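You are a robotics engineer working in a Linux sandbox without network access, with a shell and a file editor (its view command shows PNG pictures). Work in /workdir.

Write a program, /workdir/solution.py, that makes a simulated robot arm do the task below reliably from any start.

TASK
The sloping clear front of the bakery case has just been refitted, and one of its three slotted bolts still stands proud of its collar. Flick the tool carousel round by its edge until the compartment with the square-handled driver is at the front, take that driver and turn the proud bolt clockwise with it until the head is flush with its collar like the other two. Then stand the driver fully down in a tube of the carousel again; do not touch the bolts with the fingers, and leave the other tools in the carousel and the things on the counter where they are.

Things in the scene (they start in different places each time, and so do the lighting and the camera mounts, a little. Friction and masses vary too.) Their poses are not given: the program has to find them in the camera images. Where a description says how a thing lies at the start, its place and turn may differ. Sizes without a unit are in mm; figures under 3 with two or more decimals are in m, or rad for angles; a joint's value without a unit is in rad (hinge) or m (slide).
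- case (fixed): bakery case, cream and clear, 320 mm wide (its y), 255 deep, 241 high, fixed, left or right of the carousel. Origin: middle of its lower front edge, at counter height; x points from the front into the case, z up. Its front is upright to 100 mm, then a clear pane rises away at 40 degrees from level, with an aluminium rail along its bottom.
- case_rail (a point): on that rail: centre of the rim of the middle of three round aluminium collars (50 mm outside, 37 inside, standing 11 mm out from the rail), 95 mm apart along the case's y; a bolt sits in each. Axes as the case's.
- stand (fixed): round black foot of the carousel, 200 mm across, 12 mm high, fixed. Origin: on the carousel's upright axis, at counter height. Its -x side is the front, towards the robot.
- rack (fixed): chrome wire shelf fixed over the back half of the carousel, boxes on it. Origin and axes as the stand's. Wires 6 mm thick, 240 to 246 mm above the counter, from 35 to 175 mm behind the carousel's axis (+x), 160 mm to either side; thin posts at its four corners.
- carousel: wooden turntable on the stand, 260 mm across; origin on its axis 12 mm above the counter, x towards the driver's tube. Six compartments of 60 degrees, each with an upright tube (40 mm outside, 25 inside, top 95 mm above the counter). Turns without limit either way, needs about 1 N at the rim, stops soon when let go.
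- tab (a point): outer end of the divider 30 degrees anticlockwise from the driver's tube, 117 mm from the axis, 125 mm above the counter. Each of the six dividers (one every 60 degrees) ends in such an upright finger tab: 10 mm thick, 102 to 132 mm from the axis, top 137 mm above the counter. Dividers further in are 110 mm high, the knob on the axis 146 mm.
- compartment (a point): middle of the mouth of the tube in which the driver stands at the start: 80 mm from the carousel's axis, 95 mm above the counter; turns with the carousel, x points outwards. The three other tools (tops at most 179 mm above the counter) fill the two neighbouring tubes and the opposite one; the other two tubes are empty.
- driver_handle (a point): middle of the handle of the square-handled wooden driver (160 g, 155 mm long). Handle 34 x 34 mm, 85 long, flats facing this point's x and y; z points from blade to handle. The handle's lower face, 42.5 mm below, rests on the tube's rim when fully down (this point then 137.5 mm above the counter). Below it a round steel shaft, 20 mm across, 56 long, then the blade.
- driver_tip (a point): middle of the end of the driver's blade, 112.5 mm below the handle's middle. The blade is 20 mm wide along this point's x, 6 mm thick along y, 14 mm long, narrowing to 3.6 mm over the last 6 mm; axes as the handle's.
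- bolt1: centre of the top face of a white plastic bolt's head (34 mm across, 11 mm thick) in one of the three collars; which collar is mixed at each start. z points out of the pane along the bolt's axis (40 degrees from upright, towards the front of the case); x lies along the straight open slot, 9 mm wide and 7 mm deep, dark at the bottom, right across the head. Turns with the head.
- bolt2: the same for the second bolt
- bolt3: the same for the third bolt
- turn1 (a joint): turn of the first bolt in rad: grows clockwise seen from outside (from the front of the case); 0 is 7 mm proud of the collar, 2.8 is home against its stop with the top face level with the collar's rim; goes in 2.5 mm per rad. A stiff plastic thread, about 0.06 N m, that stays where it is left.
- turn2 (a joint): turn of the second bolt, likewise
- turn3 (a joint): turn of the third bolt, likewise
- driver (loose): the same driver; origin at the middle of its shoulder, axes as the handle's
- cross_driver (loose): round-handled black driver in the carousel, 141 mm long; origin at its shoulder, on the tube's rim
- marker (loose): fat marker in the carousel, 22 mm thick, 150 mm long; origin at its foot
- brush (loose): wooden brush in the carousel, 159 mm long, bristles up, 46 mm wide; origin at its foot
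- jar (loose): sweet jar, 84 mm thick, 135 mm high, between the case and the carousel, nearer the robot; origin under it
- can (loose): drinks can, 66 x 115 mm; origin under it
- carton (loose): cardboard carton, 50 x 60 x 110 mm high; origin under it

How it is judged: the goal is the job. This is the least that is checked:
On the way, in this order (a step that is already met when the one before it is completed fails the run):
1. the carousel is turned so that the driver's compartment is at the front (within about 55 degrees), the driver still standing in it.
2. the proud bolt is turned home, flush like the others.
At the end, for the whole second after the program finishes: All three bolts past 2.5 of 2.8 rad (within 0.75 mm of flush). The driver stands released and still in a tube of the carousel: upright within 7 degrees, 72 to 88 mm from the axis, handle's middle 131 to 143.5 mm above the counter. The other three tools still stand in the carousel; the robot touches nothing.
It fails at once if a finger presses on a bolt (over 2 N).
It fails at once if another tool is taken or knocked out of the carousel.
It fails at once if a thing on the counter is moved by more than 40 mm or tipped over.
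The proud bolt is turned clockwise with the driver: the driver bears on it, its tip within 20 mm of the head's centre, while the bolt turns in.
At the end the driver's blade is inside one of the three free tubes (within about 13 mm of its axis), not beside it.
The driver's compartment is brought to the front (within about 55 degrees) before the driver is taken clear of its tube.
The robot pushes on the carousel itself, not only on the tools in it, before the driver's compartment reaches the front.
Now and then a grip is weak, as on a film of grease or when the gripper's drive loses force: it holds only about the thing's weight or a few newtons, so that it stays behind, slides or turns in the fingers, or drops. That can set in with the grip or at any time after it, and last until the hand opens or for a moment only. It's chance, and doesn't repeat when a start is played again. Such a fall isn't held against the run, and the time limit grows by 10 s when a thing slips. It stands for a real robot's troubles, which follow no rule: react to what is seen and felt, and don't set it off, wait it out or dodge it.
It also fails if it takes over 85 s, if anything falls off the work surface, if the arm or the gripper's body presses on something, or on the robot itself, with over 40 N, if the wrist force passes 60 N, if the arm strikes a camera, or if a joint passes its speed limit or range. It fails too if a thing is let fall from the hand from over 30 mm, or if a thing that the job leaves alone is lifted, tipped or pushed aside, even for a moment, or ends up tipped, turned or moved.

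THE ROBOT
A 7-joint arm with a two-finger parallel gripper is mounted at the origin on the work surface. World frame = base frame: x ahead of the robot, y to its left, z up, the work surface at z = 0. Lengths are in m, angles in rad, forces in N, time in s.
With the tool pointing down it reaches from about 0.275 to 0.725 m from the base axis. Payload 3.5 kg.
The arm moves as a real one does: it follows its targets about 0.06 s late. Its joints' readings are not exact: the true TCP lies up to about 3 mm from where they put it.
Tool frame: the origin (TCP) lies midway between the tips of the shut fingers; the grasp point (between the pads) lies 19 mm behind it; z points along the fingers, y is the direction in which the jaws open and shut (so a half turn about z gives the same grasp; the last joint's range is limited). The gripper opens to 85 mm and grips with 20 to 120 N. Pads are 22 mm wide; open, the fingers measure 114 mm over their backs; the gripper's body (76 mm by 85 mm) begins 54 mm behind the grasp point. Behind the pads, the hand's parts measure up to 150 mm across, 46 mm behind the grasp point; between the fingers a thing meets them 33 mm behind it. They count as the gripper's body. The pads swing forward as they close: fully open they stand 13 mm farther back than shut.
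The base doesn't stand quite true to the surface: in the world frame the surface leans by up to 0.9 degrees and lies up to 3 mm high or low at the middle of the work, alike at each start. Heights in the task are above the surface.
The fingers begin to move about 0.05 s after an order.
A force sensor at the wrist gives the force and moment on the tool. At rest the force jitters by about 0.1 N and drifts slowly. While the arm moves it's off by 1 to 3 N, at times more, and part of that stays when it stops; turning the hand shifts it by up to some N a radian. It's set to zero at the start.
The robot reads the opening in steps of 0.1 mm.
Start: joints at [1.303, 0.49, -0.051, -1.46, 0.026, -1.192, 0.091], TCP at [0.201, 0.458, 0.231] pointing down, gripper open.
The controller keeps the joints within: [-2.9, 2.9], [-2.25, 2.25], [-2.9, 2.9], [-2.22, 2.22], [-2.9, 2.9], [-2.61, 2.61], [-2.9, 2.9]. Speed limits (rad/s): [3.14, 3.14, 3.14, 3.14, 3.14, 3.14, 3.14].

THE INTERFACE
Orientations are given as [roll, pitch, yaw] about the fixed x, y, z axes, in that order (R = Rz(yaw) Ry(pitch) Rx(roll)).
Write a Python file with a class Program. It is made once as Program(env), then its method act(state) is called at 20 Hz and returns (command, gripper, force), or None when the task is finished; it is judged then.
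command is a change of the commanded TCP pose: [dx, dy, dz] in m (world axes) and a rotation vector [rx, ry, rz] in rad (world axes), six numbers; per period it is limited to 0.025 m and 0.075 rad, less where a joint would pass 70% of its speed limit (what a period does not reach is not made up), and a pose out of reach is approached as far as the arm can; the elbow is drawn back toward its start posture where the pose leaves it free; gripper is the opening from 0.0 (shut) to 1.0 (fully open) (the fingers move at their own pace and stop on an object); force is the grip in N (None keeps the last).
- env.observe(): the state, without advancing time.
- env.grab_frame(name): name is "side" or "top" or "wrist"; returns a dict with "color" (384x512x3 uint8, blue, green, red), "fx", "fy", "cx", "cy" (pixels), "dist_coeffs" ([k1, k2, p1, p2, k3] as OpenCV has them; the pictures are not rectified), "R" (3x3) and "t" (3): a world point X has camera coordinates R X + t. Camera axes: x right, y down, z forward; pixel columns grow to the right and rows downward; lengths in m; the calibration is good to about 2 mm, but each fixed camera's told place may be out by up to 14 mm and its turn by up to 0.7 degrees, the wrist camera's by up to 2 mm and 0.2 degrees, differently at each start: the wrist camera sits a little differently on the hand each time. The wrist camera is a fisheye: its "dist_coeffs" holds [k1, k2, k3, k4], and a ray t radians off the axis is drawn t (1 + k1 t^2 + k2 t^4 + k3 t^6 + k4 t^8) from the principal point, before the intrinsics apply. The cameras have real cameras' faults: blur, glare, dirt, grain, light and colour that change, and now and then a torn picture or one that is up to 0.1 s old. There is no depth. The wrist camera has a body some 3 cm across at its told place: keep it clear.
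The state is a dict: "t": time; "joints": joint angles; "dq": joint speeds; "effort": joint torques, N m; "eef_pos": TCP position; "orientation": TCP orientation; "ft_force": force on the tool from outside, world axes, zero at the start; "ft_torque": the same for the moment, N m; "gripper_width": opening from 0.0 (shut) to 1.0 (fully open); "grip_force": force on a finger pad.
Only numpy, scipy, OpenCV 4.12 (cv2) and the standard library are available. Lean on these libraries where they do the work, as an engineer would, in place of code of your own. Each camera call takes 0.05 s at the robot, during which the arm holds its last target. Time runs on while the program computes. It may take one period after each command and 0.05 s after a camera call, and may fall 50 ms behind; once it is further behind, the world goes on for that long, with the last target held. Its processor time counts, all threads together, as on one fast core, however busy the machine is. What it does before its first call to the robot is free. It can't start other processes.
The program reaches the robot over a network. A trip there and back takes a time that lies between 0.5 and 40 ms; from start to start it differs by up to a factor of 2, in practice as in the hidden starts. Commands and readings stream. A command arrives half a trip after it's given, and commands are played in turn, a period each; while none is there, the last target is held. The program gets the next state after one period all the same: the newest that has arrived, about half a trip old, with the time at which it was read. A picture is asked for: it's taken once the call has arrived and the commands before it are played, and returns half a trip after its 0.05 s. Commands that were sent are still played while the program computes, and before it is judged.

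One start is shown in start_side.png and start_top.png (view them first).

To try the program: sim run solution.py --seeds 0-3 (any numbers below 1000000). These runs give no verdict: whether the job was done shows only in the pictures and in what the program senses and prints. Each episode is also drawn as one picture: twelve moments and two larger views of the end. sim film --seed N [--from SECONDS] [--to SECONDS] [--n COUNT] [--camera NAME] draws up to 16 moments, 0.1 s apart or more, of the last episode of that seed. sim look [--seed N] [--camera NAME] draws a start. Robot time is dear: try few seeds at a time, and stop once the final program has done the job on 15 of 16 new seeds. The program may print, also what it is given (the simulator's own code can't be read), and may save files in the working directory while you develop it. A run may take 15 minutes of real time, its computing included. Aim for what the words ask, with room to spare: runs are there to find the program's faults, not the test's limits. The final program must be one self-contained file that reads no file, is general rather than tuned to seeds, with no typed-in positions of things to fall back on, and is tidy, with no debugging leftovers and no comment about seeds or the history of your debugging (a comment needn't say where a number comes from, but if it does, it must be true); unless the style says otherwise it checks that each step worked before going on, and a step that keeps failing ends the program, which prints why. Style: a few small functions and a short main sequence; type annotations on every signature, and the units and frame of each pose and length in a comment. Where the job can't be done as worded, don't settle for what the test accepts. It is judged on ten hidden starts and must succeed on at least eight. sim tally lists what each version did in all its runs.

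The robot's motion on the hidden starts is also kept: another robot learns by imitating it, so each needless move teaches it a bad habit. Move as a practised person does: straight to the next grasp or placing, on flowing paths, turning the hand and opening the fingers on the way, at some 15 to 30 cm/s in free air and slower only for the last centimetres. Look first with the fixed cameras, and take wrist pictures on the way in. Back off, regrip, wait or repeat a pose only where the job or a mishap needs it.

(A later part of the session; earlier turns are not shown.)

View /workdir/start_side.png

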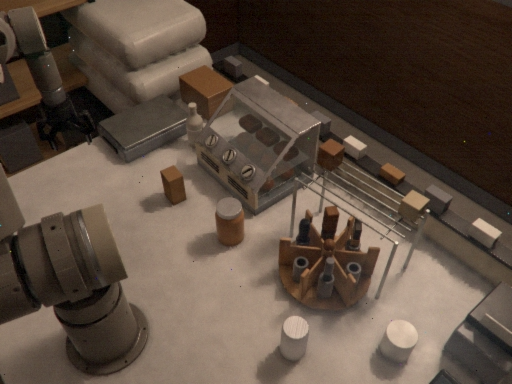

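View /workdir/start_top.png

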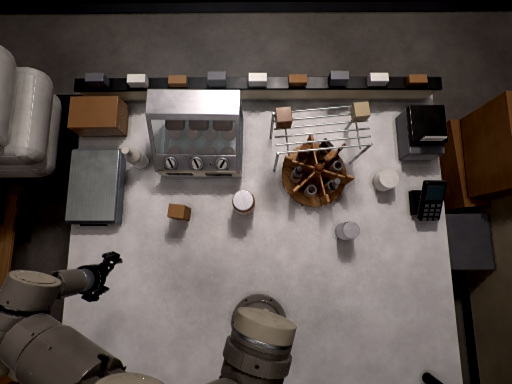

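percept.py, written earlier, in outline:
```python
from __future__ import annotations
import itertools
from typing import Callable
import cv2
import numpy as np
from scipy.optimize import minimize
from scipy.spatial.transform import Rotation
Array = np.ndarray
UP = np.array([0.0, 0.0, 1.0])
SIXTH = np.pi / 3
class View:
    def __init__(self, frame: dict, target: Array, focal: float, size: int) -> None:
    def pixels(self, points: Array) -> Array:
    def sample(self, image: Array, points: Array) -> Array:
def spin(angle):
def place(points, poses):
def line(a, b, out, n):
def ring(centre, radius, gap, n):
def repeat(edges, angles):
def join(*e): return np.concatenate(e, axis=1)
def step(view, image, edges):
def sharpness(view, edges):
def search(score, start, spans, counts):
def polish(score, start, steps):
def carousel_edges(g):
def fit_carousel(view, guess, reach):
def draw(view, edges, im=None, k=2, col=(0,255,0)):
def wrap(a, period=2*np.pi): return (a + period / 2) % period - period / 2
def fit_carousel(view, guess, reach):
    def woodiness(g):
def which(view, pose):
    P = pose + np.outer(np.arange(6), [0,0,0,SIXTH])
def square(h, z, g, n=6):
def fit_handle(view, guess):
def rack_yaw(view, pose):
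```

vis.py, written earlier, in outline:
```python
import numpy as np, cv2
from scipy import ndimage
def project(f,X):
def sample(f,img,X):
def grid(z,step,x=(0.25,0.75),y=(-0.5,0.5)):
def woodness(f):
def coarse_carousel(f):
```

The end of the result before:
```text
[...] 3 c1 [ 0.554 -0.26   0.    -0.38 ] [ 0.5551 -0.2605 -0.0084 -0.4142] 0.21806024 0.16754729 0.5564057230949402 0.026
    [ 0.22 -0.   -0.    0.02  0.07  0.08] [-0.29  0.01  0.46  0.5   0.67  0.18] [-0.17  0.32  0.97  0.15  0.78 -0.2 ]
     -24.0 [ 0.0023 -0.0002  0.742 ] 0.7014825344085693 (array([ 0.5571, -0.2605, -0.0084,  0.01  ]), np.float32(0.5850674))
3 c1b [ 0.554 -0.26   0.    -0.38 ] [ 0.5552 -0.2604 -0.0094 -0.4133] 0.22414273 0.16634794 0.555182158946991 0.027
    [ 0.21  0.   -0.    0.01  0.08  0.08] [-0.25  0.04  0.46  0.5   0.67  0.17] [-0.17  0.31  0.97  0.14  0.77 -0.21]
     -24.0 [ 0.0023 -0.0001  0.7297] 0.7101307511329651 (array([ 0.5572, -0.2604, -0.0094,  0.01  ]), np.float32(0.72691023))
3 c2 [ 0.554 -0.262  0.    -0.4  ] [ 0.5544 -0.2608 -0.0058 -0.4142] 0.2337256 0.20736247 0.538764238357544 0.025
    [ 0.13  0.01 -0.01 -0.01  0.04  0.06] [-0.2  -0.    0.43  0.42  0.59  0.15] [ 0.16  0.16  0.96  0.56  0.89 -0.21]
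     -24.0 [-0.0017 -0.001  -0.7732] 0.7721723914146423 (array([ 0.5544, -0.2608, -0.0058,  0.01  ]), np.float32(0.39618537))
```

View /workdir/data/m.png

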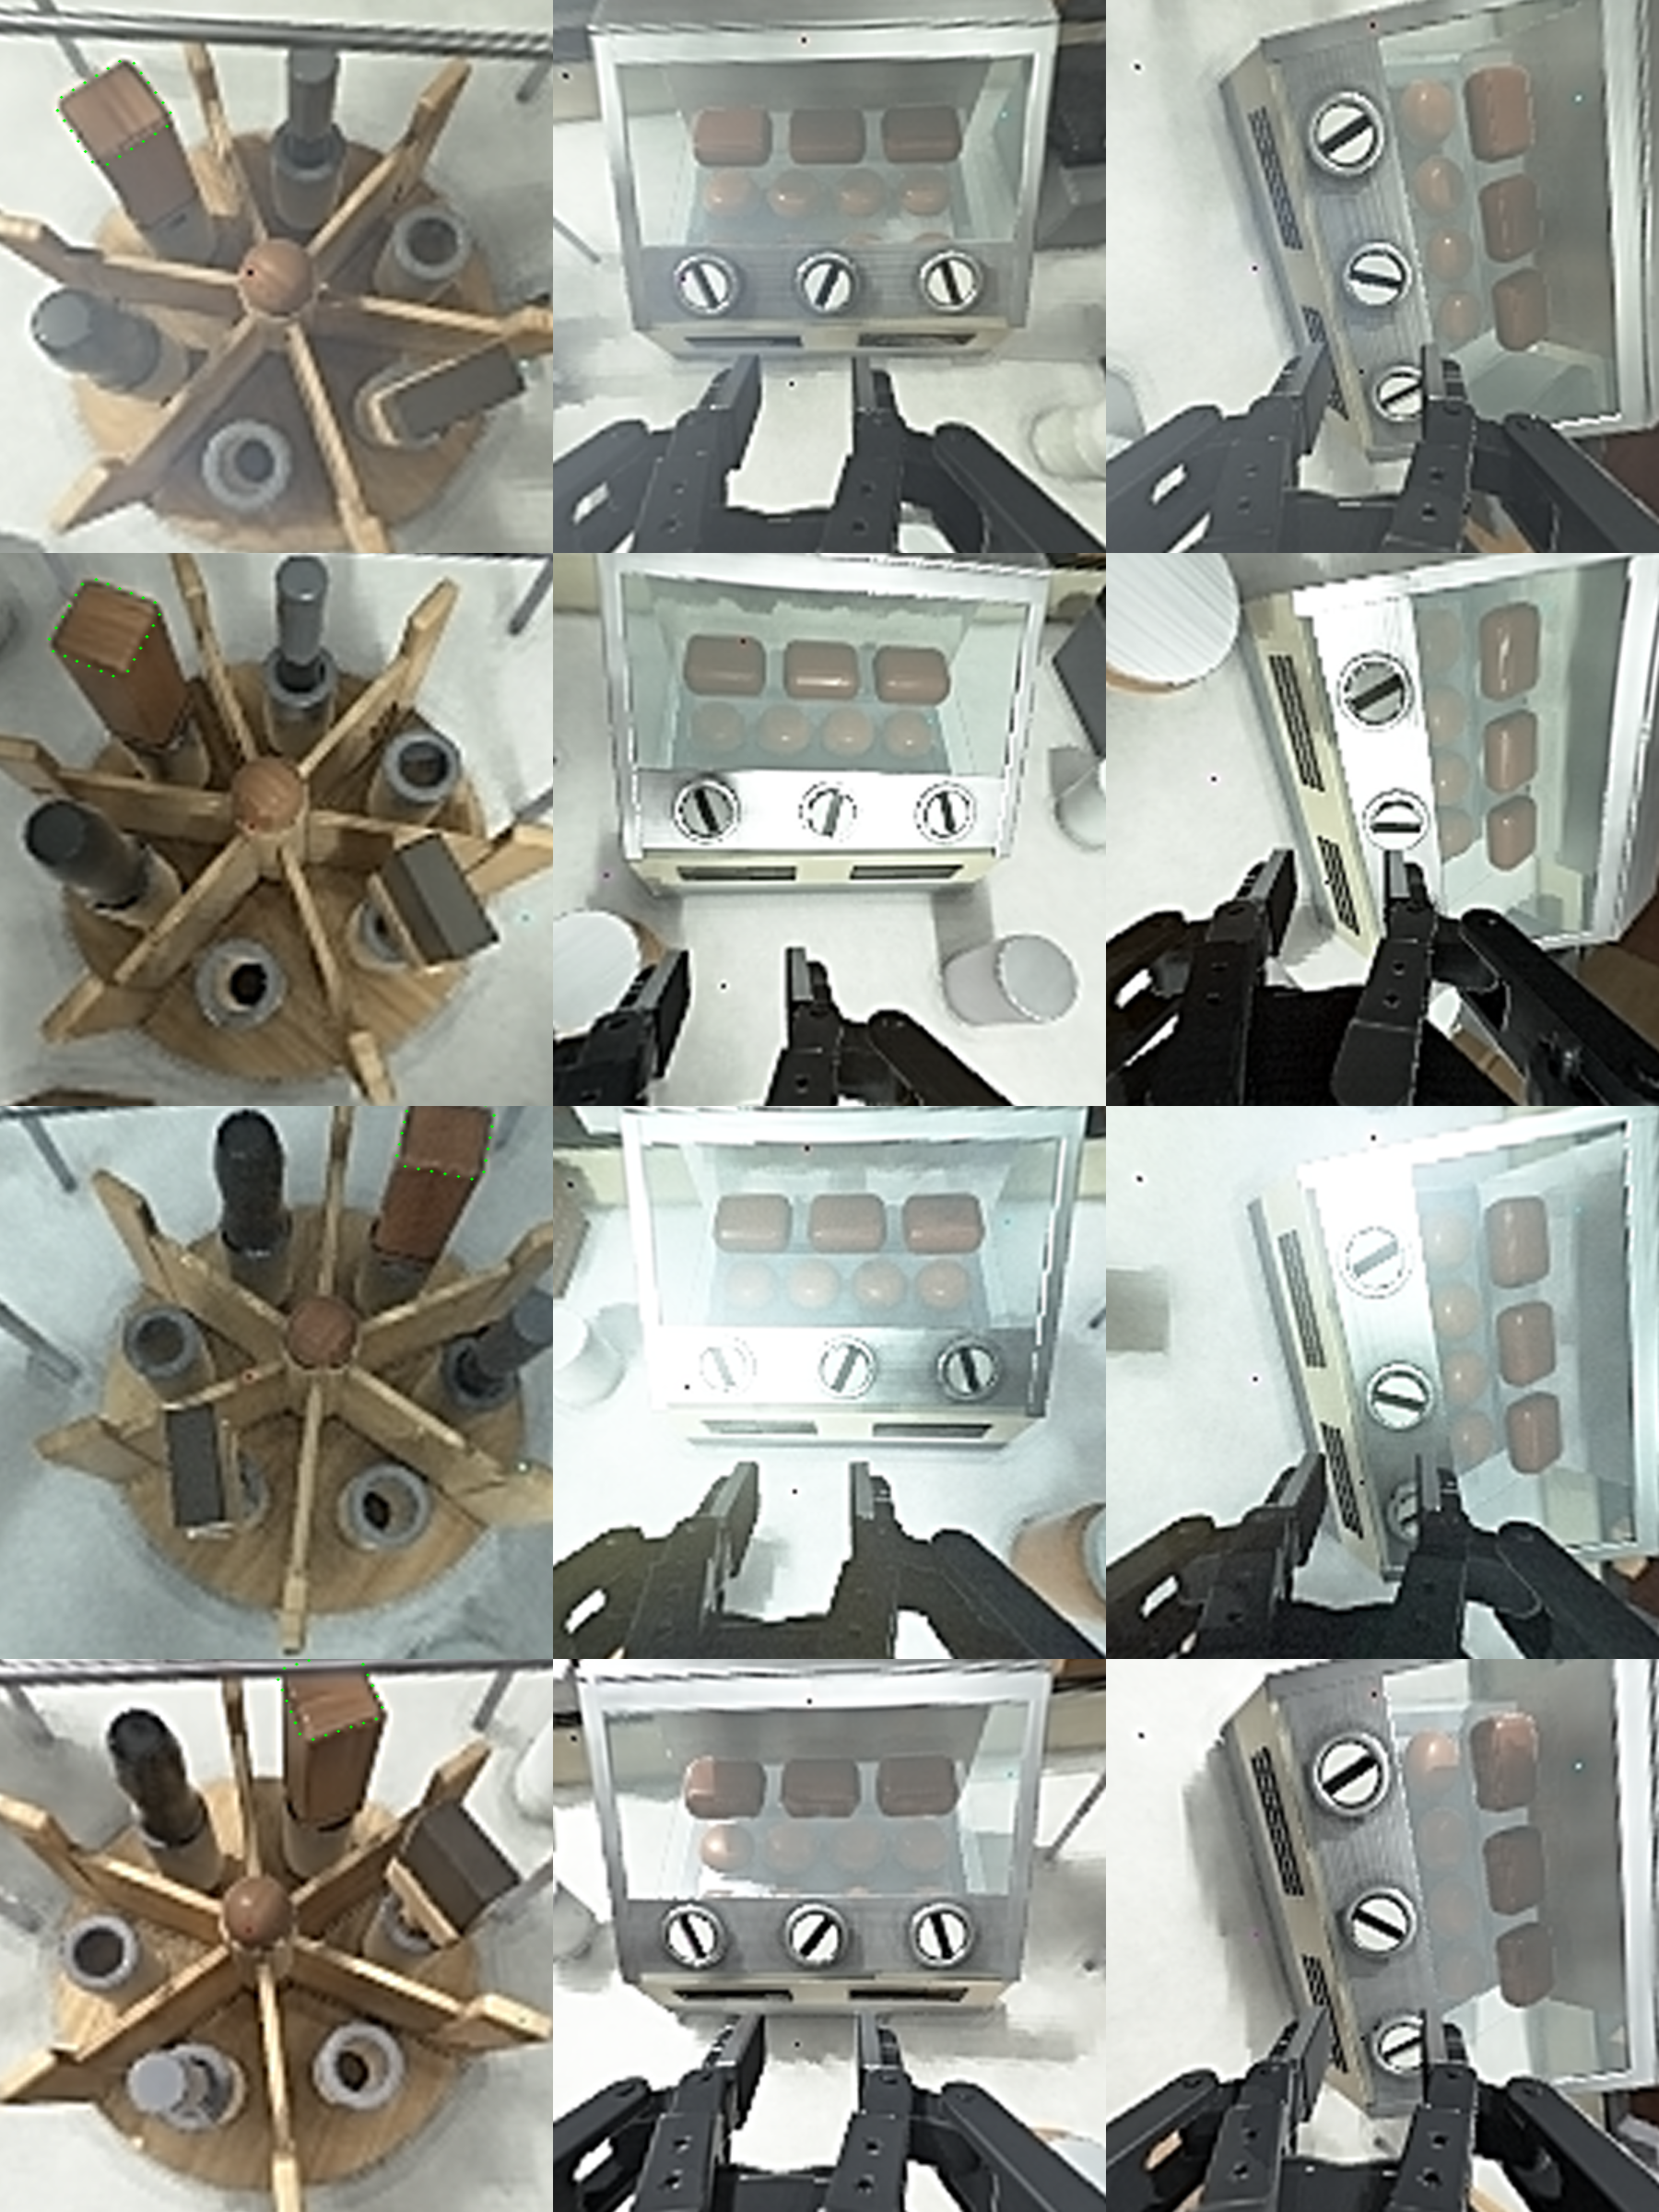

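```bash
cd /workdir; cat >> percept.py <<'E'

PANE=np.radians(40); RAIL_Z=0.13; PITCH=.095
SLOT_ANGLES=np.arange(18)*np.pi/18
def pane_axes(yaw): return Rotation.from_euler('yz',[-PANE,yaw]).as_matrix()
def level_grid(centre, half, cell):
    x, y = np.meshgrid(*(np.arange(-h, h + cell / 2, cell) for h in half), indexing='ij')
    return centre + np.stack([x, y, 0 * x], -1)
def find_rail(view, centre, half, cell=0.003, yaw0=0.0, span=0.3, angles=SLOT_ANGLES):
    grid = level_grid(centre, half, cell)
    grey = view.sample(view.grey, grid)
    axes = pane_axes(yaw0); ray = centre - view.eye
    n = round(0.027 / cell)
    d = level_grid(np.zeros(3), (n*cell, n*cell), cell)
    u, v, _ = np.moveaxis((d - (d @ axes[:, 2])[..., None] * ray / (ray @ axes[:, 2])) @ axes, -1, 0)
    r = np.hypot(u, v)
    head = np.clip((0.017 - r) / cell + 0.5, 0, 1)
    def local(w): return cv2.filter2D(grey, -1, w.astype(np.float32))
    w = head / head.sum()
    spread = np.sqrt(np.maximum(cv2.filter2D(grey**2, -1, w.astype(np.float32)) - local(w)**2, 0) + 0.04**2)
    match = []
    for a in angles:
        slot = np.clip((0.0045 - np.abs(v * np.cos(a) - u * np.sin(a))) / cell + 0.5, 0, 1)
        t = (slot * w).sum() - slot
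        beyond = slot * np.clip((0.0035 - abs(r - 0.0225)) / cell + 0.5, 0, 1)
        k = t * w / np.sqrt((t * t * w).sum()) + 0.15 * (beyond / beyond.sum() - slot * w / (slot * w).sum())
        match.append(local(k) / spread)
    match = np.array(match); best = match.max(0); loose = cv2.dilate(best, np.ones((3, 3)))
    found = []
    for yaw in yaw0 + np.arange(-span, span + 0.01, 0.03):
        shift = np.rint(spin(yaw)[:2, 1] * PITCH / cell).astype(int)
        total = best + np.roll(loose, shift, (0, 1)) + np.roll(loose, -shift, (0, 1))
        at = np.array(np.unravel_index(total.argmax(), total.shape))
        found.append((total.max() / 3, yaw, at, shift))
    score, yaw, at, shift = max(found, key=lambda f: f[0])
    curves = []; pts=[]
    for k in (-1, 0, 1):
        i, j = np.clip(at + k * shift, 2, np.array(best.shape) - 3)
        curves.append(match[:, i-2:i+3, j-2:j+3].max((1, 2)))
        pts.append(grid[i-2:i+3, j-2:j+3].reshape(-1,3)[best[i-2:i+3, j-2:j+3].argmax()])
    d=pts[2]-pts[0]
    return np.r_[np.mean(pts,0), np.arctan2(-d[0],d[1])], np.array(curves), score
def odd_one(curves):
    v = np.array([(curves.sum(0) - c).max() + c.max() for c in curves])
    return v.argmax(), np.sort(v)[-1]-np.sort(v)[-2]
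E
cat > t9.py <<'E'
from percept import *
import vis,pickle,time
np.set_printoptions(precision=3,suppress=True,linewidth=200)
def go(top,side):
    c,_=vis.coarse_carousel(top); t=time.time()
    cen=np.array([.53,c[1]-np.sign(c[1])*.45,RAIL_Z])
    v=View(top,cen,400,260); p,cu,s=find_rail(v,cen,(.2,.22))
    v2=View(side,p[:3],550,200); p2,cu2,s2=find_rail(v2,p[:3],(.09,.18),yaw0=0,span=.18)
    print(p,round(s,2),cu.argmax(1),odd_one(cu)[0],round(odd_one(cu)[1],2),'|',p2-p,round(s2,2),cu2.argmax(1),odd_one(cu2)[0],round(odd_one(cu2)[1],2),round(time.time()-t,3)); return p
for k in range(4):
    log,fr=pickle.load(open(f'data/q{k}.pkl','rb')); F={f['tag']:f for f in fr}
    p=go(F['top'],F['side'])
    for tag in('b1','b2'):
        v=View(F[tag],p[:3],220,300); q,cu,s=find_rail(v,p[:3],(.07,.16),.002,p[3],.06); print('    ',q,s,cu.argmax(1),cu.max(1))
d=pickle.load(open('data/p0.pkl','rb'))
for s in range(1,41):
    for n in('top','side'): d[n]['color']=cv2.imread(f'data/{n}_{s}.png')
    print(s,end=' '); go(d['top'],d['side'])
E
OMP_NUM_THREADS=1 python3 t9.py
```

```text
[ 0.559 -0.335  0.13  -0.111] 0.93 [ 1 16  2] 1 0.45 | [0.009 0.011 0.    0.016] 1.06 [ 1 15  2] 1 0.68 0.038
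     [ 0.552 -0.332  0.13  -0.095] 1.007334 [ 1 16  3] [1.025 1.04  0.956]
     [ 0.544 -0.416  0.13  -0.079] 0.93669796 [ 6  1 16] [0.639 0.822 1.042]
[ 0.487 -0.176  0.13  -0.08 ] 1.12 [ 1 17  2] 1 0.24 | [ 0.    -0.01   0.     0.017] 1.07 [ 1 16  2] 1 0.24 0.036
     [ 0.499 -0.179  0.13  -0.053] 1.1190244 [ 1 17  3] [1.108 1.178 1.103]
     [ 0.496 -0.181  0.13  -0.113] 1.0605147 [16 17  3] [1.062 1.179 1.081]
[ 0.555  0.207  0.13  -0.031] 1.13 [ 2 15  2] 1 0.52 | [ 0.006 -0.026  0.     0.   ] 1.2 [ 1 15  2] 1 0.59 0.035
     [ 0.566  0.196  0.13  -0.01 ] 1.0122342 [ 1 16  3] [1.087 1.088 0.896]
     [ 0.569  0.28   0.13  -0.083] 1.0943252 [16  3  7] [1.073 1.052 0.313]
[ 0.588  0.2    0.13  -0.   ] 1.09 [6 4 9] 2 0.19 | [-0.003 -0.031  0.    -0.063] 0.95 [ 1 14  1] 1 0.74 0.036
     [ 0.574  0.097  0.13  -0.045] 1.0600017 [ 9  0 14] [0.844 1.091 1.038]
     [ 0.581  0.267  0.13  -0.032] 0.9753267 [14  3  1] [0.996 1.033 0.303]
1 [ 0.569  0.209  0.13  -0.046] 1.13 [ 2 15  2] 1 0.62 | [ 0.002 -0.036  0.    -0.031] 1.17 [ 1 15  2] 1 0.52 0.037
2 [ 0.59  -0.326  0.13   0.191] 0.94 [2 8 9] 0 0.25 | [-0.073 -0.039  0.    -0.274] 0.97 [ 1 15  2] 1 0.25 0.037
3 [ 0.609  0.21   0.13  -0.016] 1.15 [7 6 9] 2 0.08 | [-0.015 -0.065  0.    -0.109] 0.94 [ 0 14  1] 1 0.7 0.036
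4 [ 0.487 -0.169  0.13  -0.048] 1.15 [ 2 17  2] 1 0.28 | [-0.003 -0.011  0.    -0.015] 1.04 [ 1 17  2] 1 0.25 0.036
5 [ 0.593  0.251  0.13  -0.079] 0.99 [15  1  2] 0 0.58 | [ 0.001 -0.042  0.    -0.033] 1.09 [14  1  2] 0 0.68 0.039
6 [ 0.515 -0.25   0.13  -0.048] 1.13 [2 2 0] 2 0.14 | [-0.002 -0.029  0.    -0.029] 1.18 [ 1  2 17] 2 0.1 0.036
7 [0.52  0.143 0.13  0.031] 1.07 [ 2 17  2] 1 0.25 | [ 0.01  -0.076  0.     0.   ] 1.01 [11  2 17] 2 0.01 0.037
8 [ 0.532 -0.239  0.13  -0.048] 1.09 [ 1 16  2] 1 0.44 | [-0.04 -0.02  0.   -0.03] 0.95 [ 1 15  2] 1 0.51 0.036
9 [0.534 0.139 0.13  0.048] 1.07 [17  2  2] 0 0.39 | [-0.01  -0.018  0.     0.033] 1.25 [16  2  3] 0 0.58 0.035
10 [ 0.589 -0.331  0.13   0.111] 0.91 [ 2 16  3] 1 0.47 | [-0.042  0.027  0.    -0.079] 1.21 [ 2 16  3] 1 0.67 0.036
11 [ 0.557 -0.284  0.13  -0.064] 1.03 [2 2 0] 2 0.15 | [-0.053  0.018  0.    -0.029] 0.99 [1 2 0] 2 0.15 0.035
12 [ 0.497  0.157  0.13  -0.107] 1.02 [ 1 15  2] 1 0.51 | [-0.058 -0.086  0.     0.321] 0.84 [8 7 8] 1 0.05 0.035
13 [ 0.628  0.266  0.13  -0.031] 1.05 [ 7 10  9] 0 0.18 | [-0.028 -0.066  0.    -0.093] 0.91 [14 13 13] 0 0.02 0.035
14 [0.591 0.22  0.13  0.031] 0.98 [ 2  2 15] 2 0.51 | [-0.053  0.151  0.     0.173] 0.91 [ 8 15 14] 0 0.28 0.035
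15 [ 0.549 -0.316  0.13  -0.046] 1.13 [ 9  2 13] 0 0.1 | [-0.047  0.001  0.    -0.033] 0.91 [1 2 0] 2 0.12 0.036
16 [0.522 0.064 0.13  0.107] 1.0 [9 7 8] 2 0.01 | [-0.052 -0.128  0.    -0.389] 0.83 [3 9 8] 0 0.23 0.036
17 [ 0.56  -0.223  0.13   0.016] 1.01 [ 2  2 17] 2 0.24 | [ 0.008 -0.026  0.    -0.047] 1.17 [ 1  2 17] 2 0.22 0.036
18 [0.511 0.136 0.13  0.048] 1.12 [2 0 2] 1 0.2 | [-0.043 -0.003  0.    -0.016] 0.86 [ 2 17  3] 1 0.22 0.037
19 [0.535 0.246 0.13  0.031] 0.97 [ 2  2 16] 2 0.48 | [-0.011 -0.077  0.    -0.109] 0.8 [10  9 11] 2 0.0 0.037
20 [0.563 0.191 0.13  0.112] 1.01 [2 2 0] 2 0.14 | [-0.033 -0.019  0.    -0.047] 0.79 [8 8 9] 2 0.01 0.036
21 [ 0.491 -0.318  0.13  -0.096] 0.96 [8 8 9] 2 0.03 | [-0.029  0.021  0.     0.034] 1.03 [ 1  1 14] 2 0.7 0.036
22 [0.601 0.31  0.13  0.078] 1.09 [ 1  2 16] 2 0.59 | [-0.088 -0.036  0.    -0.111] 0.99 [9 9 6] 2 0.12 0.036
23 [ 0.488 -0.186  0.13  -0.047] 1.08 [ 2  2 15] 2 0.77 | [ 0.003  0.003  0.    -0.078] 1.03 [ 1  1 14] 2 0.87 0.037
24 [ 0.535  0.207  0.13  -0.061] 1.09 [7 7 9] 2 0.06 | [ 0.006  0.005  0.    -0.085] 0.95 [13 16 15] 1 0.02 0.036
25 [ 0.587 -0.344  0.13   0.08 ] 1.03 [2 2 0] 2 0.27 | [-0.06  -0.013  0.    -0.033] 1.05 [ 2  2 17] 2 0.41 0.036
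26 [ 0.549 -0.15   0.13  -0.093] 1.09 [14  2  2] 0 0.73 | [-0.039 -0.085  0.    -0.017] 1.33 [ 7 14  2] 1 0.02 0.037
27 [ 0.633  0.21   0.13  -0.063] 0.96 [ 1  1 14] 2 0.82 | [ 0.09  -0.061  0.     0.063] 0.87 [14  9  9] 0 0.17 0.037
28 [ 0.653 -0.441  0.13   0.317] 1.09 [9 7 4] 2 0.11 | [-0.048  0.052  0.    -0.215] 0.74 [14  4  4] 0 0.23 0.036
29 [ 0.536 -0.2    0.13   0.016] 1.03 [ 2  2 15] 2 0.58 | [ 0.001  0.01   0.    -0.046] 1.07 [ 2  2 15] 2 0.69 0.037
30 [ 0.6   -0.318  0.13  -0.077] 0.99 [ 1 17  2] 1 0.27 | [-0.071 -0.017  0.     0.277] 0.9 [1 8 9] 0 0.56 0.036
31 [ 0.549  0.197  0.13  -0.   ] 0.97 [ 1  2 15] 2 0.53 | [ 0.013  0.082  0.    -0.136] 0.83 [ 7  7 15] 2 0.43 0.036
32 [0.595 0.242 0.13  0.031] 1.1 [ 2 16  2] 1 0.49 | [ 0.022  0.009  0.    -0.031] 1.12 [ 1 15  2] 1 0.49 0.036
33 [ 0.578  0.136  0.13  -0.015] 1.1 [ 2  2 15] 2 0.61 | [-0.004 -0.003  0.    -0.06 ] 1.19 [ 1  2 15] 2 0.73 0.036
34 [ 0.499 -0.251  0.13   0.078] 1.07 [0 2 3] 0 0.33 | [-0.023  0.011  0.    -0.03 ] 1.01 [17  2  3] 0 0.32 0.037
35 [0.526 0.152 0.13  0.124] 1.15 [ 2  3 15] 2 0.76 | [-0.015 -0.008  0.    -0.094] 1.05 [ 2  2 14] 2 0.65 0.037
36 [ 0.566 -0.114  0.13   0.063] 1.06 [ 2 16  2] 1 0.5 | [-0.023 -0.048  0.    -0.047] 1.02 [ 2 16  2] 1 0.54 0.036
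37 [ 0.573  0.146  0.13  -0.061] 1.07 [14  2  2] 0 0.86 | [-0.023 -0.02   0.    -0.018] 1.17 [13  1  2] 0 0.7 0.036
38 [ 0.576 -0.314  0.13  -0.   ] 0.95 [15  2  2] 0 0.62 | [-0.025 -0.023  0.     0.   ] 1.05 [15  2  2] 0 0.91 0.037
39 [ 0.579  0.215  0.13  -0.062] 0.97 [17  1  2] 0 0.23 | [-0.031  0.055  0.    -0.031] 0.84 [ 7  7 16] 2 0.42 0.036
40 [ 0.706  0.166  0.13  -0.017] 1.09 [17 17 17] 0 0.0 | [ 0.014  0.146  0.    -0.158] 0.96 [ 4 15 15] 0 0.37 0.037
```

```bash
cd /workdir; cat >> percept.py <<'E'

def find_rail(view, centre, half, cell=0.003, yaw0=0.0, span=0.3, wr=1.0, outer=.3, dbg=False):
    grid = level_grid(centre, half, cell)
    grey = view.sample(view.grey, grid)
    axes = pane_axes(yaw0); ray = centre - view.eye
    n = round(0.033 / cell)
    d = level_grid(np.zeros(3), (n*cell, n*cell), cell)
    u, v, _ = np.moveaxis((d - (d @ axes[:, 2])[..., None] * ray / (ray @ axes[:, 2])) @ axes, -1, 0)
    r = np.hypot(u, v)
    def blur(im, w): return cv2.filter2D(im, -1, w.astype(np.float32))
    def inside(x): return np.clip(x / cell + .5, 0, 1)
    w = inside(.022 - r); w /= w.sum()
    spread = np.sqrt(np.maximum(blur(grey**2, w) - blur(grey, w)**2, 0) + 0.03**2)
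    match = []
    for a in SLOT_ANGLES:
        t = inside(.017 - r) * (outer - inside(0.0045 - np.abs(v * np.cos(a) - u * np.sin(a))))
        t -= (t * w).sum()
        match.append(blur(grey, t * w / np.sqrt((t * t * w).sum())) / spread)
    match = np.array(match)
    g = np.gradient(grey); g = (g[0] + 1j * g[1])**2; g /= np.abs(g) + .03**2
    k = np.gradient(r); k = np.exp(2j * np.arctan2(k[1], k[0])) * inside(.028 - r) * inside(r - .015); k /= np.abs(k).sum()
    round_ = blur(g.real, k.real) + blur(g.imag, k.imag)
    best = match.max(0) + wr * round_; loose = cv2.dilate(best, np.ones((3, 3)))
    found = []; T=[]
    for yaw in yaw0 + np.arange(-span, span + 0.01, 0.03):
        shift = np.rint(spin(yaw)[:2, 1] * PITCH / cell).astype(int)
        total = best + np.roll(loose, shift, (0, 1)) + np.roll(loose, -shift, (0, 1))
        at = np.array(np.unravel_index(total.argmax(), total.shape)); T.append(total/3)
        found.append((total.max() / 3, yaw, at, shift))
    score, yaw, at, shift = max(found, key=lambda f: f[0])
    curves = []; pts=[]
    for k in (-1, 0, 1):
        i, j = np.clip(at + k * shift, 2, np.array(best.shape) - 3)
        curves.append(match[:, i-2:i+3, j-2:j+3].max((1, 2)))
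        pts.append(grid[i-2:i+3, j-2:j+3].reshape(-1,3)[best[i-2:i+3, j-2:j+3].argmax()])
    d=pts[2]-pts[0]; p=np.r_[np.mean(pts,0), np.arctan2(-d[0],d[1])]
    if dbg: score=(score,np.max(T,0)[np.linalg.norm(grid-p[:3],axis=-1)>.02].max())
    return p, np.array(curves), score
E
cat > t9.py <<'E'
from percept import *
import vis,pickle,time
np.set_printoptions(precision=3,suppress=True,linewidth=200)
tops=[];d=pickle.load(open('data/p0.pkl','rb'))
for k in range(4):
    log,fr=pickle.load(open(f'data/q{k}.pkl','rb')); F={f['tag']:f for f in fr}; tops.append(F['top'])
for s in range(1,41): tops.append(dict(d['top'],color=cv2.imread(f'data/top_{s}.png')))
for wr in (0,.5,1,1.5):
  for outer in (.2,.4):
    R=[]
    for top in tops:
        c,_=vis.coarse_carousel(top); b,*_=vis.coarse_case(top,c)
        cen=np.array([.53,c[1]-np.sign(c[1])*.45,RAIL_Z])
        v=View(top,cen,400,260); p,cu,s=find_rail(v,cen,(.2,.22),wr=wr,outer=outer,dbg=True)
        R.append((np.linalg.norm(p[:3]-b),s[0],s[0]-s[1],odd_one(cu)[1],odd_one(cu)[0]))
    R=np.array(R); print(wr,outer,(R[:,0]>.01).sum(),np.sort(R[:,1])[:3],np.sort(R[:,2])[:5],np.sort(R[:,3])[:5],''.join(str(int(x)) for x in R[:,4]))
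E
OMP_NUM_THREADS=1 python3 t9.py
```

```text
0 0.2 2 [0.63  0.677 0.694] [0.001 0.007 0.019 0.024 0.04 ] [0.041 0.129 0.13  0.138 0.143] 11111111021102211222212222222020212120210002
0 0.4 0 [0.704 0.721 0.77 ] [0.081 0.094 0.103 0.104 0.12 ] [0.135 0.137 0.141 0.144 0.154] 11111111021101211222212222222020212120210002
0.5 0.2 0 [0.818 0.857 0.86 ] [0.085 0.1   0.113 0.122 0.129] [0.129 0.13  0.138 0.143 0.147] 11111111021101211222212222222020212120210002
0.5 0.4 0 [0.721 0.869 0.94 ] [0.139 0.159 0.161 0.167 0.179] [0.135 0.137 0.141 0.144 0.154] 11111111021101211222212222222020212120210002
1 0.2 0 [0.835 1.033 1.034] [0.115 0.135 0.142 0.179 0.182] [0.129 0.13  0.138 0.143 0.147] 11111111021101211222212222222020212120210002
1 0.4 0 [0.737 0.967 1.086] [0.164 0.178 0.19  0.192 0.207] [0.135 0.137 0.141 0.144 0.154] 11111111021101211222212222222020212120210002
1.5 0.2 0 [0.852 1.13  1.191] [0.146 0.156 0.17  0.196 0.198] [0.129 0.13  0.138 0.143 0.147] 11111111021101211222212222222020212120210002
1.5 0.4 0 [0.754 1.066 1.233] [0.154 0.206 0.216 0.22  0.222] [0.135 0.137 0.141 0.144 0.154] 11111111021101211222212222222020212120210002
```

```bash
cd /workdir; cat >> percept.py <<'E'

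def slot_edges(angle, h, g=.0017):
    return repeat(line([-.013,.0045,h],[.013,.0045,h],[0,-g,0],9), [angle, angle+np.pi])
def fit_bolts(view, rail, curves, k):
    home = SLOT_ANGLES[(curves.sum(0)-curves[k]).argmax()]; slot = SLOT_ANGLES[curves[k].argmax()]
    ray = rail[:3]-view.eye; ray/=np.linalg.norm(ray)
    basis = np.vstack([pane_axes(rail[3]).T[:2], ray])
    def bolt_score(centre, axes, angle, h):
        s = np.tanh(step(view, view.grey, (slot_edges(angle,h)@axes.T+centre)[None])/.4).mean()
        rings = join(ring([0,0,h],.017,.0013,20), ring([0,0,0],.025,.0013,20))
        return s + np.tanh(np.abs(step(view, view.grey, (rings@axes.T+centre)[None]))/.3).mean()
    def height(a,b): return .0025*((a-b)%np.pi)
    def row(p):
        p=p[0]; axes=pane_axes(p[3]); c=rail[:3]+p[:3]@basis
        return [sum(bolt_score(c+(i-1)*PITCH*axes[:,1], axes, *((p[5],height(p[5],p[4])) if i==k else (p[4],0))) for i in range(3))/3]
    p,s=polish(row,np.array([0,0,0,rail[3],home,slot]),(.002,.002,.005,.02,.1,.1))
    axes=pane_axes(p[3]); c=rail[:3]+p[:3]@basis+(k-1)*PITCH*axes[:,1]
    q,s2=polish(lambda q:[bolt_score(c+q[0,:2]@basis[:2],axes,q[0,2],height(q[0,2],p[4]))],np.array([0,0,p[5]]),(.001,.001,.05))
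    return c+q[:2]@basis[:2], p[3], q[2], p[4], s, s2
E
sed -i 's/outer=.3,/outer=.4,/' percept.py
cat > t10.py <<'E'
from percept import *
import vis,pickle,time
np.set_printoptions(precision=4,suppress=True,linewidth=200)
for k in range(4):
    log,fr=pickle.load(open(f'data/q{k}.pkl','rb')); F={f['tag']:f for f in fr}
    c,_=vis.coarse_carousel(F['top']); cen=np.array([.53,c[1]-np.sign(c[1])*.45,RAIL_Z])
    p,cu,s=find_rail(View(F['top'],cen,400,260),cen,(.2,.22)); print(p)
    for tag in('b1','b2'):
        t=time.time(); v=View(F[tag],p[:3],240,300); q,cu,s=find_rail(v,p[:3],(.06,.14),.002,p[3],.06); print('    ',q,round(s,2),cu.argmax(1),*map(lambda x:np.round(x,4),fit_bolts(v,q,cu,1)),time.time()-t)
E
OMP_NUM_THREADS=1 python3 t10.py
cat > exp1_body.py <<'E'
import pickle,os
def rot(p): return Rotation.from_rotvec([p[3],p[4],0])*Rotation.from_euler('xz',[np.pi,p[5]])
def gap(a,b): return np.r_[a[:3]-b[:3],(rot(a)*rot(b).inv()).as_rotvec()]
class Program:
    def __init__(s,env):
        s.env=env; s.g=s.main(); s.log=[]; s.fr=[]; s.grip=1.0; s.tag=''; s.gain=0.15
        s.w=np.hanning(10)[1:-1]; s.w/=s.w.sum()
    def act(s,st):
        s.st=st
        r=next(s.g,None)
        s.log.append((st,s.cmd.copy(),s.grip,s.tag))
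        if r is None: pickle.dump((s.log,s.fr),open(f'/workdir/data/e_{s.id}.pkl','wb'))
        return r
    def snap(s,n,tag):
        f=s.env.grab_frame(n); f['tag']=tag; f['st']=s.env.observe(); s.fr.append(f); return f
    def pose(s):
        R=Rotation.from_euler('xyz',s.st['orientation']); t=Rotation.align_vectors([R.apply(UP)],[-UP])[0]
        y=(t.inv()*R).as_matrix(); a=np.arctan2(y[1,0],y[0,0])
        return np.r_[s.st['eef_pos'],t.as_rotvec()[:2],a]
    def tick(s):
        s.h=np.vstack([s.h[1:],s.goal]); c=s.w@s.h
        s.hist=s.hist[-6:]+[c]; m=s.pose()
        e=min((gap(s.hist[-3]*(1-f)+f*s.hist[-5],m) for f in np.linspace(0,1,9)),key=lambda e:np.linalg.norm(e*[1,1,1,.2,.2,.2]))
        d=gap(c,s.cmd)+s.gain*e; s.cmd=c
        return d,s.grip,70
    def move(s,p,v=0.28):
        p=np.array(p,float); d=p-s.goal; n=int(np.ceil(max(np.linalg.norm(d[:3])/v,np.linalg.norm(d[3:])/1.25)*20))
        for i in range(n):
            s.goal=s.goal+d/n; yield s.tick()
    def settle(s,n=10):
        for i in range(n): yield s.tick()
    def main(s):
        s.goal=s.pose(); s.cmd=s.goal.copy(); s.h=np.tile(s.goal,(8,1)); s.hist=[s.cmd]*7
        top=s.snap('top','top'); s.snap('side','side')
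        c,_=coarse_carousel(top); cen=np.array([.53,c[1]-np.sign(c[1])*.45,RAIL_Z])
        rail,cu,_=find_rail(View(top,cen,400,260),cen,(.2,.22)); k=odd_one(cu)[0]; s.id=f'{c[0]*1000:.0f}_{c[1]*1000:.0f}'; print(s.id,rail,k)
        s.grip=0
        yield from s.move([c[0]-0.165,c[1],0.21,0,0,0]); yield from s.settle()
        v=View(s.snap('wrist','c1'),np.r_[c[:2],.1],220,400); car=fit_carousel(v,np.r_[c[:2],0,0],.036)[1]
        car[3]+=which(v,car)[0].argmax()*SIXTH; fy=rack_yaw(v,car)[0][3]
        tube=lambda:np.r_[car[:3]+.08*spin(car[3])[:,0],car[3]]
        hy=fit_handle(v,tube())[0][2]-car[3]
        b=wrap(car[3]-fy-np.pi); d=-np.sign(b); b*=d; print(car,fy,np.degrees(b),hy)
        D=np.radians
        def fin(a,z,r=.121): return np.r_[car[:3]+r*spin(fy+np.pi+d*a)[:,0]+z*UP,0,0,fy+d*a]
        s.tag='flick'
        while b<-D(20):
            tabs=wrap(b+D(30)+SIXTH*np.arange(6)); ok=np.sort(tabs[(tabs>D(-58))&(tabs<D(60))])
            t=ok[0] if s.tag=='flick' else ok[-1] if b+D(79)-ok[-1]>-D(20) else ok[0]
            end=min(D(79),t-b)
            if s.tag!='flick': yield from s.move(fin(a-D(12),.163,.126),.25)
            yield from s.move(fin(t-D(17),.163,.126),.25); yield from s.move(fin(t-D(14),.119),.15)
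            for a in np.linspace(t-D(14),end-D(7),int((end-t+D(7))/.062))[1:]:
                s.goal=fin(a,.119); yield s.tick()
            b+=end-t; s.tag='flick2'
        car[3]=fy+np.pi+d*b
        want=car[3]-np.pi+d*np.pi/2; sp=want+wrap(car[3]+hy-want,np.pi/2); sp=fy+wrap(sp-fy)
        s.tag='hover'
        yield from s.move(fin(a-D(3),.2),.25); s.grip=.62
        yield from s.move(np.r_[tube()[:3]+.208*UP,0,0,sp]); yield from s.settle()
        v=View(s.snap('wrist','h'),car[:3]+.1*UP,220,400); c2=fit_carousel(v,car,.006)[1]; print('car',c2-car); car=c2
        t=tube(); t[3]=sp; h,q=fit_handle(v,t); print('handle',h-t[[0,1,3]],q)
        G=np.r_[h[:2],car[2]+.133,0,0,sp+wrap(h[2]-sp,np.pi/2)]
        s.tag='grasp'
        yield from s.move(G+[0,0,.055,0,0,0],.15); yield from s.move(G,.15); yield from s.settle(6); s.grip=0; yield from s.settle(9)
        s.snap('wrist','g'); s.tag='lift'
        yield from s.move(G+[0,0,.17,0,0,0],.22); yield from s.settle()
        s.snap('wrist','l'); s.snap('side','ls')
        yaw=rail[3]; ax=pane_axes(yaw); B=rail[:3]+(k-1)*PITCH*ax[:,1]; T=D(32); n=Rotation.from_euler('yz',[-T,yaw]).apply(UP)
        want=1.5+np.clip(3.3*B[1],-1.2,1.2); sp=want+wrap(yaw+SLOT_ANGLES[cu[k].argmax()]-want,np.pi)
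        H=np.r_[B+.175*n,-T*ax[:2,1],sp]; M=.25*s.goal+.75*H; M[2]=s.goal[2]; M[3:5]=.45*H[3:5]
        s.tag='transit'
        yield from s.move(.5*(M+s.goal)); s.snap('wrist','t1'); yield from s.move(M); s.snap('wrist','t2'); yield from s.move(H,.2); yield from s.settle()
        v=View(s.snap('wrist','b'),rail[:3],240,300); s.snap('side','bs'); s.snap('top','bt')
        q,cu,sc=find_rail(v,rail[:3],(.06,.14),.002,rail[3],.06); B,yaw,slot,home,s1,s2=fit_bolts(v,q,cu,k); print(q,cu.argmax(1),B,yaw,slot,home,s1,s2)
        sp+=wrap(yaw+slot-sp,np.pi); ax=pane_axes(yaw); n=Rotation.from_euler('yz',[-T,yaw]).apply(UP); left=(slot-home)%np.pi
        top_=B+ax[:,2]*.0025*left
        at=lambda dd,a:np.r_[top_+ax[:,2]*dd+.108*n,-T*ax[:2,1],a]
        s.tag='approach'
        yield from s.move(at(.008,sp),.1); yield from s.settle(); s.snap('wrist','b2'); s.gain=0; f0=s.st['ft_force']; s.tag='probe'
        dd=.008
        while dd>-.015 and (s.st['ft_force']-f0)@n<5:
            dd-=.0003; s.goal=at(dd,sp); s.h[:]=s.goal; yield s.tick()
        print('contact',dd); s.tag='hold'; yield from s.settle(8); s.snap('wrist','b3')
        t0=s.st['ft_torque']; s.tag='turn'; a=0
        while a<left+.4+(1.6 if dd>-.004 and a==0 else 0) and abs((s.st['ft_torque']-t0)@n)<.3:
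            f=s.st['ft_force']-f0
            if abs(f).max()>25: break
            da=.04 if a<left-.2 else .015; a+=da; dd+=np.clip((f@n-5)*.00004,-.0004,.0005)-.0025*da
            s.goal=at(dd,sp-a); s.h[:]=s.goal; yield s.tick()
        print('turned',a,left,dd); s.tag='stop'; yield from s.settle(6); s.snap('wrist','b4')
        s.tag='out'; yield from s.move(at(dd,sp-a+.1)); yield from s.move(at(.06,sp-a+.1),.1); yield from s.settle(); s.snap('wrist','b5')
E
(cat percept.py vis.py exp1_body.py) > exp1.py; sim run exp1.py --seeds 1-3
```

```text
[ 0.559 -0.334  0.13  -0.095]
     [ 0.5503 -0.332   0.13   -0.0849] 1.37 [ 1 16  3] [ 0.5524 -0.3331  0.1265] -0.0848 2.7165 0.3504 1.573 1.5942 0.05416107177734375
     [ 0.5497 -0.3333  0.13   -0.0965] 1.27 [ 1 16  3] [ 0.5531 -0.3346  0.1265] -0.1075 2.7464 0.3833 1.6183 1.6383 0.07752776145935059
[ 0.487  -0.176   0.13   -0.0805]
     [ 0.499  -0.1787  0.13   -0.0531] 1.08 [ 1 17  3] [ 0.4991 -0.1794  0.1261] -0.0544 2.9121 0.3519 1.3714 1.2102 0.05385899543762207
     [ 0.4997 -0.178   0.13   -0.0955] 0.9 [17 17  3] [ 0.496  -0.177   0.1317] -0.0733 2.9451 0.2742 1.237 1.5746 0.06880497932434082
[ 0.555   0.207   0.13   -0.0312]
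     [ 0.5663  0.1963  0.13   -0.0104] 1.03 [ 1 16  3] [0.5629 0.1967 0.1319] -0.0111 2.7109 0.3368 0.949 1.0222 0.05771923065185547
     [ 0.5623  0.1217  0.13   -0.0517] 0.94 [ 7  9 16] [0.5679 0.1084 0.1254] -0.0581 1.4435 2.8781 0.6714 0.9423 0.06359243392944336
[ 0.579  0.164  0.13  -0.078]
     [ 0.577   0.174   0.13   -0.0624] 1.42 [ 1 14  3] [0.5761 0.1734 0.1337] -0.0654 2.5066 0.353 1.7337 1.7393 0.054384708404541016
     [ 0.5763  0.172   0.13   -0.0728] 1.29 [ 1 14  3] [0.5761 0.1729 0.132 ] -0.0653 2.4852 0.3591 1.7433 1.7588 0.05823111534118652
seed 1: ran (25.41 s, 0.11 s of it while the program computed)
  peaks (forces smoothed over 0.04 s; joint_speed as a share of its limit): {'wrist_N': 10.24, 'joint_speed': 0.48}
  printed:
    515_-245 [ 0.555       0.207       0.13       -0.03123983] 1
    [ 0.53249561 -0.26512443 -0.00875495  5.6459614 ] 0.08000000000000002 -138.9060972825482 0.40109521725065456
    car [ 0.00075948 -0.00030851  0.00267276 -0.02579098]
    handle [-0.00053423  0.00037217 -0.1211074 ] 0.6104198098182678
    [ 0.56766667  0.191       0.13       -0.01041629] [ 1 16  3] [0.56589998 0.19212373 0.13356488] -0.019314550090106325 2.781372388298849 0.36004991560392063 1.0203205347061157 0.8141887187957764
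    contact -0.00039999999999999774
    turned 2.825000000000006 2.421322472694928 -0.006503686941375034
seed 2: ran (23.17 s, 0.12 s of it while the program computed)
  peaks (forces smoothed over 0.04 s; joint_speed as a share of its limit): {'wrist_N': 17.72, 'joint_speed': 0.49}
  printed:
    515_100 [ 0.559      -0.334       0.13       -0.09495171] 1
    [ 0.50838866  0.09973504 -0.00346004  0.85686077] -0.09 -125.7488738441479 -0.2617847354852404
    car [ 0.001038   -0.00249265  0.00034002 -0.00456727]
    handle [ 3.30108489e-05 -3.56129173e-05  4.74410542e-02] 0.6297509670257568
    [ 0.55033333 -0.332       0.13       -0.08490179] [ 1 15  3] [ 0.55217261 -0.33308008  0.12724086] -0.08766587488235164 2.810479924221066 0.3357606705921631 1.544986605644226 1.4225447177886963
    contact -0.0024999999999999974
    turned 2.880000000000006 2.4747192536289027 -0.010624665566649236
seed 3: ran (26.36 s, 0.1 s of it while the program computed)
  peaks (forces smoothed over 0.04 s; joint_speed as a share of its limit): {'wrist_N': 11.21, 'joint_speed': 0.49}
  printed:
    550_-270 [ 0.579       0.164       0.13       -0.07796663] 1
    [ 0.55485157 -0.26088728 -0.00680887 -0.41363439] 0.010000000000000009 -155.727537199986 0.7101950443431153
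    car [ 9.87749316e-04  7.11381012e-05 -6.53883439e-05 -2.69918434e-02]
    handle [-6.08305708e-06 -1.25609735e-03  1.81224244e-01] 0.841345489025116
    [ 0.579       0.17133333  0.13       -0.08314123] [ 1 14  3] [0.57648382 0.17211658 0.13336215] -0.07096373223435838 2.4478484857123313 0.34397085471357036 1.6745185852050781 1.6858463287353516
    contact -0.008199999999999997
    turned 2.3700000000000037 2.103877630998761 -0.012880835953532954
seed 1 drawn, picture: /workdir/pics/film_8_1.png
seed 2 drawn, picture: /workdir/pics/film_8_2.png
seed 3 drawn, picture: /workdir/pics/film_8_3.png
3 run
```

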